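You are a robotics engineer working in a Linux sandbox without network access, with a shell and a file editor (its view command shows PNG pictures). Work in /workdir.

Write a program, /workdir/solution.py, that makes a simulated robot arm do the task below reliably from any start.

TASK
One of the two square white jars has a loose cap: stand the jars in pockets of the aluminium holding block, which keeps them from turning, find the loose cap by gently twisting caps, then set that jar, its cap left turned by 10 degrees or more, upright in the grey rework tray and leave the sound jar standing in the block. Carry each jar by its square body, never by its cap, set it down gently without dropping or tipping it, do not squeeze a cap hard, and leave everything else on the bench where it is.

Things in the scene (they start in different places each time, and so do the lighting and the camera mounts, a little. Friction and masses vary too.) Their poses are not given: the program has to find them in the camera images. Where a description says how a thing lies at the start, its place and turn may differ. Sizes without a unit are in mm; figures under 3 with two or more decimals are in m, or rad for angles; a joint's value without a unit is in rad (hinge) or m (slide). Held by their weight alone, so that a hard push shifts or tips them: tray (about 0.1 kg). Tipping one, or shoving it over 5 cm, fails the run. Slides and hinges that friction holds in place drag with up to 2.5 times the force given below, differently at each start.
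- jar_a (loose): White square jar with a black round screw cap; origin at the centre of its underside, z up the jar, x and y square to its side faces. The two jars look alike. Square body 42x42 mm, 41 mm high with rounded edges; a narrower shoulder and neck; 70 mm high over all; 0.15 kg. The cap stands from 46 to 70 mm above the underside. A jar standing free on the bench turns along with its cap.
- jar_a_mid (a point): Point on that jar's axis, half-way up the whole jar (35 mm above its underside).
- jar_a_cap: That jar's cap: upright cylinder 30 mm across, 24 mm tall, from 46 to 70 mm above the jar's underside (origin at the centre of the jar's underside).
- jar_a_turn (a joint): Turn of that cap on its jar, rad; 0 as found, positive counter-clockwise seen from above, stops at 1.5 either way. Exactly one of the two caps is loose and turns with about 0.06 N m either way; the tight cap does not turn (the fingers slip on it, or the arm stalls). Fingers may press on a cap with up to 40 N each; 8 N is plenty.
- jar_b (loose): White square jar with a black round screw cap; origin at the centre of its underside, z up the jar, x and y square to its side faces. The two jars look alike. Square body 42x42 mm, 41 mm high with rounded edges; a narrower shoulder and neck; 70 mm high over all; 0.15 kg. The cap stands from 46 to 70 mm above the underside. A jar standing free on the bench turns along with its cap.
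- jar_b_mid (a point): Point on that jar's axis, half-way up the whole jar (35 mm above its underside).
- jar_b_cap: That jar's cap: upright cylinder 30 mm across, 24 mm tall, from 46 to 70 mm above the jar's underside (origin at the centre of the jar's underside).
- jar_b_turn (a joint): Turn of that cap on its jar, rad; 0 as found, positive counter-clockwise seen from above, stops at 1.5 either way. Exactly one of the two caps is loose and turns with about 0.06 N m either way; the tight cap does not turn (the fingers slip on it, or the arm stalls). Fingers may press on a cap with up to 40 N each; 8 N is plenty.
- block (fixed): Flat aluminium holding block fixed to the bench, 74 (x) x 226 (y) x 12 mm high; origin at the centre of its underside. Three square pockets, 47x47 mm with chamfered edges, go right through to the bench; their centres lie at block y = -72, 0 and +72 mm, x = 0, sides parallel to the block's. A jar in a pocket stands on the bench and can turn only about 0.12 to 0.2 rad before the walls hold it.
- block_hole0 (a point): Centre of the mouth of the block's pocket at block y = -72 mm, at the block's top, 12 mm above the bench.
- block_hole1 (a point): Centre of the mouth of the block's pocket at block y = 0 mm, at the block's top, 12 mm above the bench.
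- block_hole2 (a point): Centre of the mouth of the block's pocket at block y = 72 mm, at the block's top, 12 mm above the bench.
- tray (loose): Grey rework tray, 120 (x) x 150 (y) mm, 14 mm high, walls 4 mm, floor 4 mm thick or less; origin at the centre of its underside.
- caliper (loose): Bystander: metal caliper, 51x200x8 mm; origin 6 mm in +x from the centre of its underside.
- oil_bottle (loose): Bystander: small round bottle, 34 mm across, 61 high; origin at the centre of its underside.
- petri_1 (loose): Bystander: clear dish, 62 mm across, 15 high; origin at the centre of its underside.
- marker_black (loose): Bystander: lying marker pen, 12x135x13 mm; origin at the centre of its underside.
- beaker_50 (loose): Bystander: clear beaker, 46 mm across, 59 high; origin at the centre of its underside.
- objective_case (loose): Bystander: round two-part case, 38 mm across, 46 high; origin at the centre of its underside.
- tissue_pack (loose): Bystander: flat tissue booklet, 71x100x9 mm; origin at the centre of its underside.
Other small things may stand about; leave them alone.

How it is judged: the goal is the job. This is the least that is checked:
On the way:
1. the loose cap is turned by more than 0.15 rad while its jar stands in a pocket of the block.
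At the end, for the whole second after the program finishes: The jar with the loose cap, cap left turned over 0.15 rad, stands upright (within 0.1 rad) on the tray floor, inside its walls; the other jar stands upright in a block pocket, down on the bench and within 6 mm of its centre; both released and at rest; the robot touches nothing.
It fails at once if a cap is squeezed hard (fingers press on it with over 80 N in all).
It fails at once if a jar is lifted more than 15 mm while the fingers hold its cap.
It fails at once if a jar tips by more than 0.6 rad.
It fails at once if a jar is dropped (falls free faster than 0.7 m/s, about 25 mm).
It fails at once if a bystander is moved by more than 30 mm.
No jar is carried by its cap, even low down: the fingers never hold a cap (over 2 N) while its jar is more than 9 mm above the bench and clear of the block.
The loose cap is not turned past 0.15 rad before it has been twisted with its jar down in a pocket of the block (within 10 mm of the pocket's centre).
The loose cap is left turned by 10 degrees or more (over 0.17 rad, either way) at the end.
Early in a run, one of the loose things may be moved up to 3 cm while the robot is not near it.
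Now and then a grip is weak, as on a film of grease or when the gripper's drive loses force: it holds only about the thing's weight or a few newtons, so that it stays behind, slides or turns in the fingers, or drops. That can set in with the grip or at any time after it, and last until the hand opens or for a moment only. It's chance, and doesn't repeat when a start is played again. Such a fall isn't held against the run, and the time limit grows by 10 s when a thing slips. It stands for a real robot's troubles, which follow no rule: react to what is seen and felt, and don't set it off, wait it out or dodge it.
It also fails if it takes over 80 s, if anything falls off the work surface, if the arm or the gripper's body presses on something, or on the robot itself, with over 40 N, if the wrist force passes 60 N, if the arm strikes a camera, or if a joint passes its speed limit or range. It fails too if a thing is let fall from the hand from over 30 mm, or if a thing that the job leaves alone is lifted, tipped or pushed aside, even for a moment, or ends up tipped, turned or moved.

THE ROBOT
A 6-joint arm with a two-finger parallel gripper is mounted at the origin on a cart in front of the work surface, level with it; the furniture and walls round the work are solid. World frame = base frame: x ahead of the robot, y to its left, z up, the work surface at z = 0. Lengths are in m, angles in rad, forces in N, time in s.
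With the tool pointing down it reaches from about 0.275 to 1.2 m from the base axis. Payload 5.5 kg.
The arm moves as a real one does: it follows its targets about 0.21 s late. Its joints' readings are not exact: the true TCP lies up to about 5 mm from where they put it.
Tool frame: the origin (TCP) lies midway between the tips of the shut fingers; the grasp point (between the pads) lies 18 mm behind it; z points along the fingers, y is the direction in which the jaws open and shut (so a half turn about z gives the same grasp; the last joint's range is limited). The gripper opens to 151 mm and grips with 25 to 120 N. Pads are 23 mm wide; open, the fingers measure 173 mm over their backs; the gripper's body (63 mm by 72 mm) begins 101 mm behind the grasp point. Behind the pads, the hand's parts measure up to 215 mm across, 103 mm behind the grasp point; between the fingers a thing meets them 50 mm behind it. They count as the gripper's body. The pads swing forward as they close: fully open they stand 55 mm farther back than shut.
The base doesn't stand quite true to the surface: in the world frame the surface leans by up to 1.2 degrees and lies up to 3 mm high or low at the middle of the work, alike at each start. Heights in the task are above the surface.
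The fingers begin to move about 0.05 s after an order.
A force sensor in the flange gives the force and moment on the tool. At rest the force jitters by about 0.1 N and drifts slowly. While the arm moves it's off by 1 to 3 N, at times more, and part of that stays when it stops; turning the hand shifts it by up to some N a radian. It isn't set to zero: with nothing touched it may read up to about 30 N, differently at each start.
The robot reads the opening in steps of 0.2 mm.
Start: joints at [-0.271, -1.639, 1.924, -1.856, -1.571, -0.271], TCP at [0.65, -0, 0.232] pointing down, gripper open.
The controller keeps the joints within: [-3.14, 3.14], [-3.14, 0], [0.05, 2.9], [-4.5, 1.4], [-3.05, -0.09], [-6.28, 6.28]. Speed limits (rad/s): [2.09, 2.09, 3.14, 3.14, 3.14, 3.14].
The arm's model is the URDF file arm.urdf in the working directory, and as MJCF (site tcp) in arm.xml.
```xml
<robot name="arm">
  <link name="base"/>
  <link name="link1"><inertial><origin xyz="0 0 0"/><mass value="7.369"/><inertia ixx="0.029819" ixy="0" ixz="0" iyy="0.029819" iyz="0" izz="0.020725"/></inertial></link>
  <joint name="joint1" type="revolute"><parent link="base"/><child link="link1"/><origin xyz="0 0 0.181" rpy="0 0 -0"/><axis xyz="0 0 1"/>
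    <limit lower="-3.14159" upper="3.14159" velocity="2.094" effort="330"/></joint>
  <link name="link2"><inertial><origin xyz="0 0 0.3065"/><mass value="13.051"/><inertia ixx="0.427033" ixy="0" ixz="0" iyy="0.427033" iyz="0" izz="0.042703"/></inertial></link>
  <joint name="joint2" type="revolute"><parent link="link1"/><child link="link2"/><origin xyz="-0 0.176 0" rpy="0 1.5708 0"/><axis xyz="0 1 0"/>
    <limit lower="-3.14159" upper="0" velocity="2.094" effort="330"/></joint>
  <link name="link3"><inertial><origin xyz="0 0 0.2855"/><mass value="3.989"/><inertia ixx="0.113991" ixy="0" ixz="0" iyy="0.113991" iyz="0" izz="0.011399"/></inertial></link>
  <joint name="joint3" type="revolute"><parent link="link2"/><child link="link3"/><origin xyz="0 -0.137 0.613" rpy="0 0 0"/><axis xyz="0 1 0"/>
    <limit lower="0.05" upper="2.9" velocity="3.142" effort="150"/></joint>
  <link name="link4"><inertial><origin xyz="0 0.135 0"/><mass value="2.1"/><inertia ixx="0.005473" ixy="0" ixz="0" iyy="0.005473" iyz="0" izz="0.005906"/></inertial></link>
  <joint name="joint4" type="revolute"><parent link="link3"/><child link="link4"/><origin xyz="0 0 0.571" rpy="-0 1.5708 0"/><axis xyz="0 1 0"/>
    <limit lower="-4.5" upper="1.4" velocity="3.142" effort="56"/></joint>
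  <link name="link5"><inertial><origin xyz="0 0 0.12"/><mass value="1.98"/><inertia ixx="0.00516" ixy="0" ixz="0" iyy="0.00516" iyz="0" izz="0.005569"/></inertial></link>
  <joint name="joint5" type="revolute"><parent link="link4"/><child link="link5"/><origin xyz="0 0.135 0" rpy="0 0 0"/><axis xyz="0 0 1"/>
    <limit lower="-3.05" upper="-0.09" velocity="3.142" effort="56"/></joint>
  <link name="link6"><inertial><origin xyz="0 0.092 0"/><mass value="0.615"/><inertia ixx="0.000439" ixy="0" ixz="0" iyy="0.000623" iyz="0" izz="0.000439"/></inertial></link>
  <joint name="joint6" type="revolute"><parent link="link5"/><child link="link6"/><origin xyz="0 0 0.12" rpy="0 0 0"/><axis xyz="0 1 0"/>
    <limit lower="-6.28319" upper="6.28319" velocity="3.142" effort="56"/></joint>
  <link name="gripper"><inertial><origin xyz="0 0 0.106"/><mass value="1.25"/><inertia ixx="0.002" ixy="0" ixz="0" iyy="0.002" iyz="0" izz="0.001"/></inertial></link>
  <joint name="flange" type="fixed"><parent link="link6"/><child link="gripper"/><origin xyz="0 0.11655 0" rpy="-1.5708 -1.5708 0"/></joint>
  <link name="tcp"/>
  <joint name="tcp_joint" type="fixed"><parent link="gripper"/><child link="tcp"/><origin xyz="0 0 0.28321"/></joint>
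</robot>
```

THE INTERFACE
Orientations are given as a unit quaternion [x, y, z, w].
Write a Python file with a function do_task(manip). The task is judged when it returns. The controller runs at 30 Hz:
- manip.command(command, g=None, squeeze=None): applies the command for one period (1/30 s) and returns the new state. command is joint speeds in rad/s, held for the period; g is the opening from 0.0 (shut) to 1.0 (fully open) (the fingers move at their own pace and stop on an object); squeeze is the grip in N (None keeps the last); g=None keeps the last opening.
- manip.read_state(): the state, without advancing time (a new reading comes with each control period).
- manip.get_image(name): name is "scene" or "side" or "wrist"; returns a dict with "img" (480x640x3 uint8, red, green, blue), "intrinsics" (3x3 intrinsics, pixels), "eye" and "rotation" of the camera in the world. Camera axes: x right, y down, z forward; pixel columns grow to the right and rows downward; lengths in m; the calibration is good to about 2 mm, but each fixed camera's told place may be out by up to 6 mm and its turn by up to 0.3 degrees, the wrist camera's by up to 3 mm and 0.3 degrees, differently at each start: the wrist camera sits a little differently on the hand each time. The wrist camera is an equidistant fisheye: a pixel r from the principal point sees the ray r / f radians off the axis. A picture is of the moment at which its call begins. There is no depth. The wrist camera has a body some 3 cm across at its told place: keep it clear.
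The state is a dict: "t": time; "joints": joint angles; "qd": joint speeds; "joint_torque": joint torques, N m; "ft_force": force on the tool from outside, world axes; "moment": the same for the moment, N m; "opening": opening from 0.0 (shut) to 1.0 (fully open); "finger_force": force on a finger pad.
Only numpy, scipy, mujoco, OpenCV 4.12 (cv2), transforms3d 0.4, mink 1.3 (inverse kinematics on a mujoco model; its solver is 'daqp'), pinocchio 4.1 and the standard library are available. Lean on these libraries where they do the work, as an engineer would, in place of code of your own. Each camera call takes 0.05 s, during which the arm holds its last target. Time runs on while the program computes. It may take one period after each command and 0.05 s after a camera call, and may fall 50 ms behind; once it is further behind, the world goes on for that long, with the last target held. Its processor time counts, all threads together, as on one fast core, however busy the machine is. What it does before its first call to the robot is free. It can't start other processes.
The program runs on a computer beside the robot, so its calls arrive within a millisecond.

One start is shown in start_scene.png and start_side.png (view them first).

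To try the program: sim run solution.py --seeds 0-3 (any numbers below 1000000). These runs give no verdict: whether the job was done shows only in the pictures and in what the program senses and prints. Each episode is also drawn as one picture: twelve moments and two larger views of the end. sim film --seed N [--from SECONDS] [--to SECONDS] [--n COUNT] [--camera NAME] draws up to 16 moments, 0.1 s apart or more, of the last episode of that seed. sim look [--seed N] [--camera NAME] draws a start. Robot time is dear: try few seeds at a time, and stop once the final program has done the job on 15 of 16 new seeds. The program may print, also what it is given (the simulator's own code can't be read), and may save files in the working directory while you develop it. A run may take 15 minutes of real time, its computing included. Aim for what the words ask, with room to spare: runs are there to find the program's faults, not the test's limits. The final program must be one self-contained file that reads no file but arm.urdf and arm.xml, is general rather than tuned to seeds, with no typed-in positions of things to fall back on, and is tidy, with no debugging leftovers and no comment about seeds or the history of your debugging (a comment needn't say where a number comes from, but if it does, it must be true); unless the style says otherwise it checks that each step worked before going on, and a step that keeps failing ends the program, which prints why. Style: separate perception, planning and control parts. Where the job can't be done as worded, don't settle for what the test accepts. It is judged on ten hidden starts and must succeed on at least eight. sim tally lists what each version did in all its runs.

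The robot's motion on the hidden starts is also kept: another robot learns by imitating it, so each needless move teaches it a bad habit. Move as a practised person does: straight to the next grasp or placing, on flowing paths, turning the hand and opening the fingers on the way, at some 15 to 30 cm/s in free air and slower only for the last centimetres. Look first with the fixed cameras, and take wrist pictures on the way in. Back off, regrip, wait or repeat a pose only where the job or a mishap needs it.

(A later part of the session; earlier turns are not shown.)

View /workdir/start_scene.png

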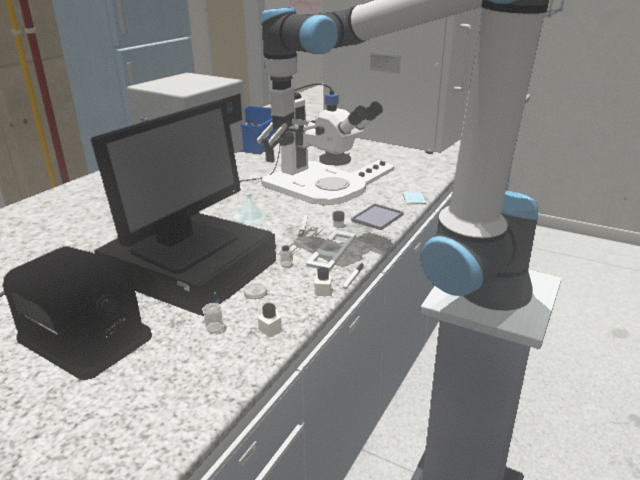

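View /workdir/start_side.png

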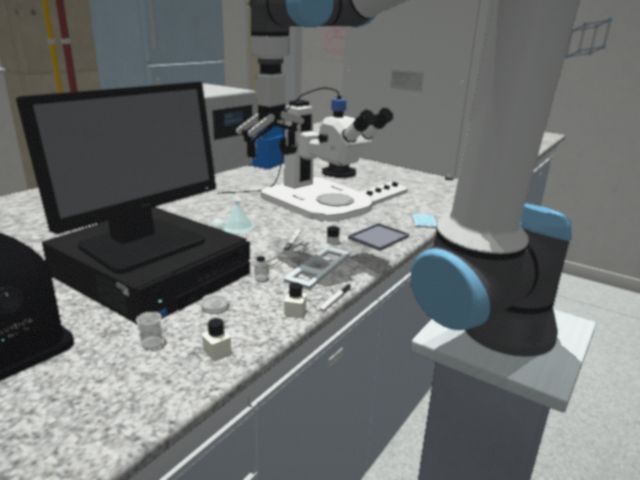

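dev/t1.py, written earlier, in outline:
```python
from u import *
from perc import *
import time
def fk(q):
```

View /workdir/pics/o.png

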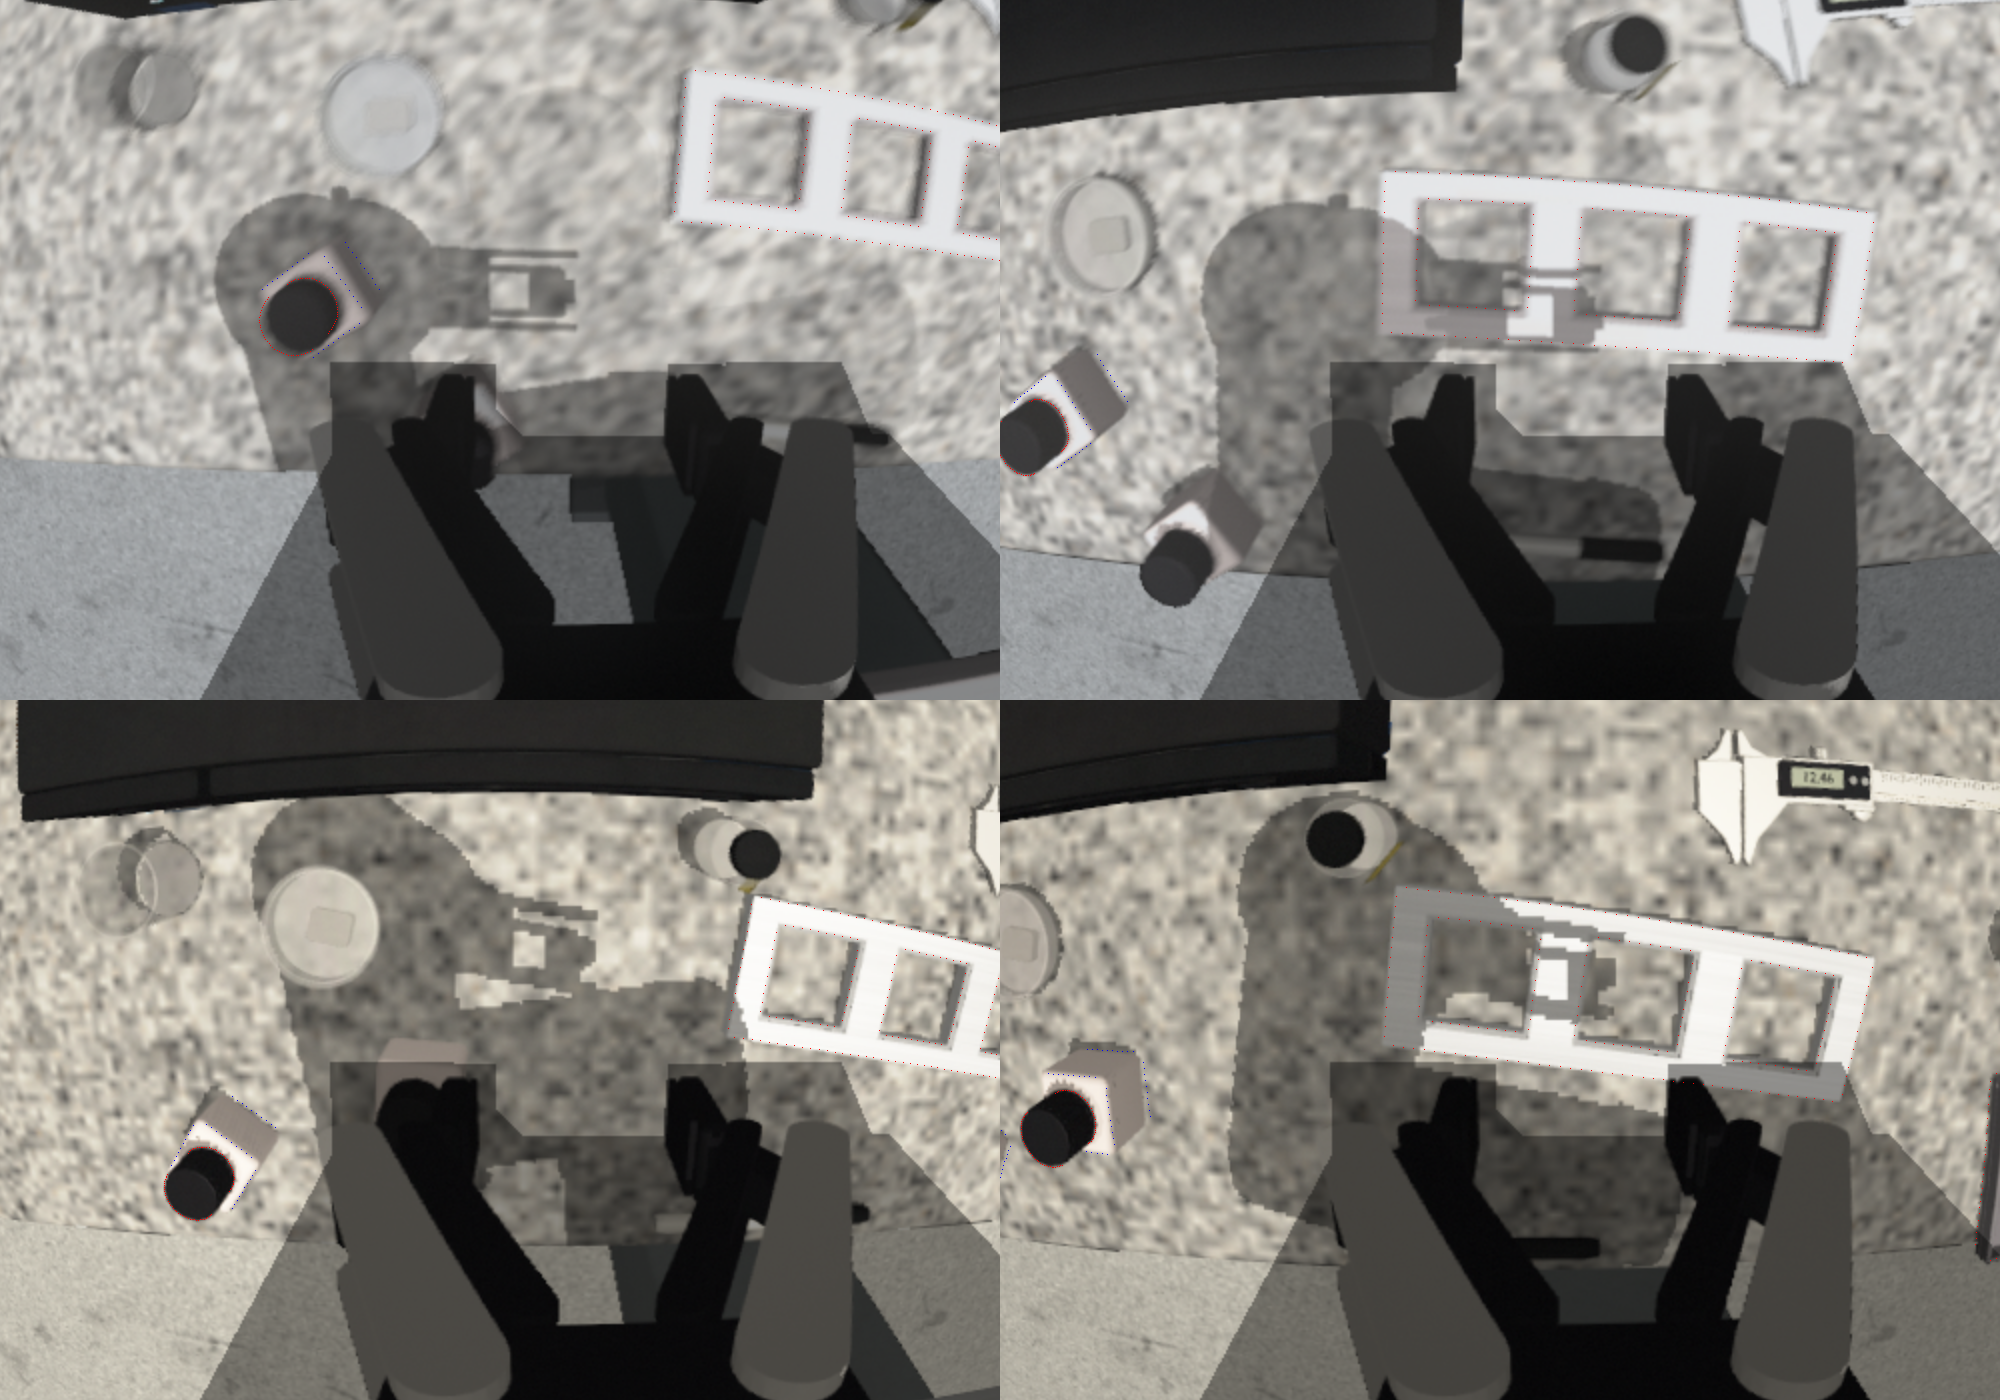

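```bash
cd /workdir/dev; cat > t2.py <<'E'
from t1 import *
from scipy.optimize import least_squares
for s in T:
    log,ims=pickle.load(open('../data/p2_%d.pkl'%s,'rb'))
    V={}
    for i in (0,7,12,14):
        st,pic=ims[i]; v=View(pic,True); h=fk(st['joints'])
        for so in hand_solids(st['opening']*.151): v.hide(to_world(h,so))
        v.hp=np.clip(cv2.GaussianBlur(v.log,(0,0),.7)-cv2.GaussianBlur(v.log,(0,0),3),-.1,.1); V[i]=v
    pts=[]
    g=box(np.arange(-.018,.019,.0015),np.arange(-.018,.019,.0015),(0,)).reshape(25,25,3)
    zs=np.arange(-.02,.02,.0005)
    for a,b in ((7,12),(12,14),(0,12),(0,7),(0,14)):
      for x in np.arange(.37,.72,.025):
        for y in np.arange(-.4,.55,.025):
            P=g[None]+np.array([[x,y,z] for z in zs])[:,None,None]
            ua,ub=V[a].project(P),V[b].project(P)
            if sample(V[a].clear,ua).min()<1 or sample(V[b].clear,ub).min()<1: continue
            A,B=sample(V[a].hp,ua),sample(V[b].hp,ub)
            n=(A*B).sum((1,2))/np.sqrt((A*A).sum((1,2))*(B*B).sum((1,2)))
            if n.max()>.8: pts.append((x,y,zs[n.argmax()],a*100+b))
    pts=np.array(pts)
    for k in [None]+list(np.unique(pts[:,3])):
        p=pts if k is None else pts[pts[:,3]==k]
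        r=least_squares(lambda c:c[0]+c[1]*(p[:,0]-.48)+c[2]*p[:,1]-p[:,2],np.zeros(3),loss='cauchy',f_scale=.001)
        print(s,k,len(p),r.x,np.median(abs(r.fun)).round(4))
E
python t2.py
```

```text
2 None 24 [-0.0006 -0.0062  0.0055] 0.0003
2 12.0 1 [0.001  0.0001 0.    ] 0.0
2 1214.0 23 [-0.0005 -0.0084  0.0053] 0.0003
15 None 83 [-0.0005  0.0415  0.0189] 0.0012
15 12.0 41 [ 0.0057 -0.0026  0.0092] 0.0005
15 712.0 17 [0.0009 0.0045 0.0159] 0.0001
15 1214.0 25 [0.0002 0.0024 0.0151] 0.0002
10 None 113 [-0.003   0.0237  0.0126] 0.0009
10 7.0 5 [-0.0009  0.0036  0.0139] 0.0001
10 12.0 44 [-0.0001  0.0075  0.0098] 0.0002
10 14.0 7 [-0.004   0.0139  0.0145] 0.0002
10 712.0 25 [-0.0024  0.0045  0.0169] 0.0001
10 1214.0 32 [-0.0022  0.0057  0.0156] 0.0001
18 None 27 [0.0014 0.0135 0.002 ] 0.0004
18 12.0 26 [0.0012 0.0151 0.0025] 0.0004
18 1214.0 1 [ 0.011  -0.0004 -0.0022] 0.0
```

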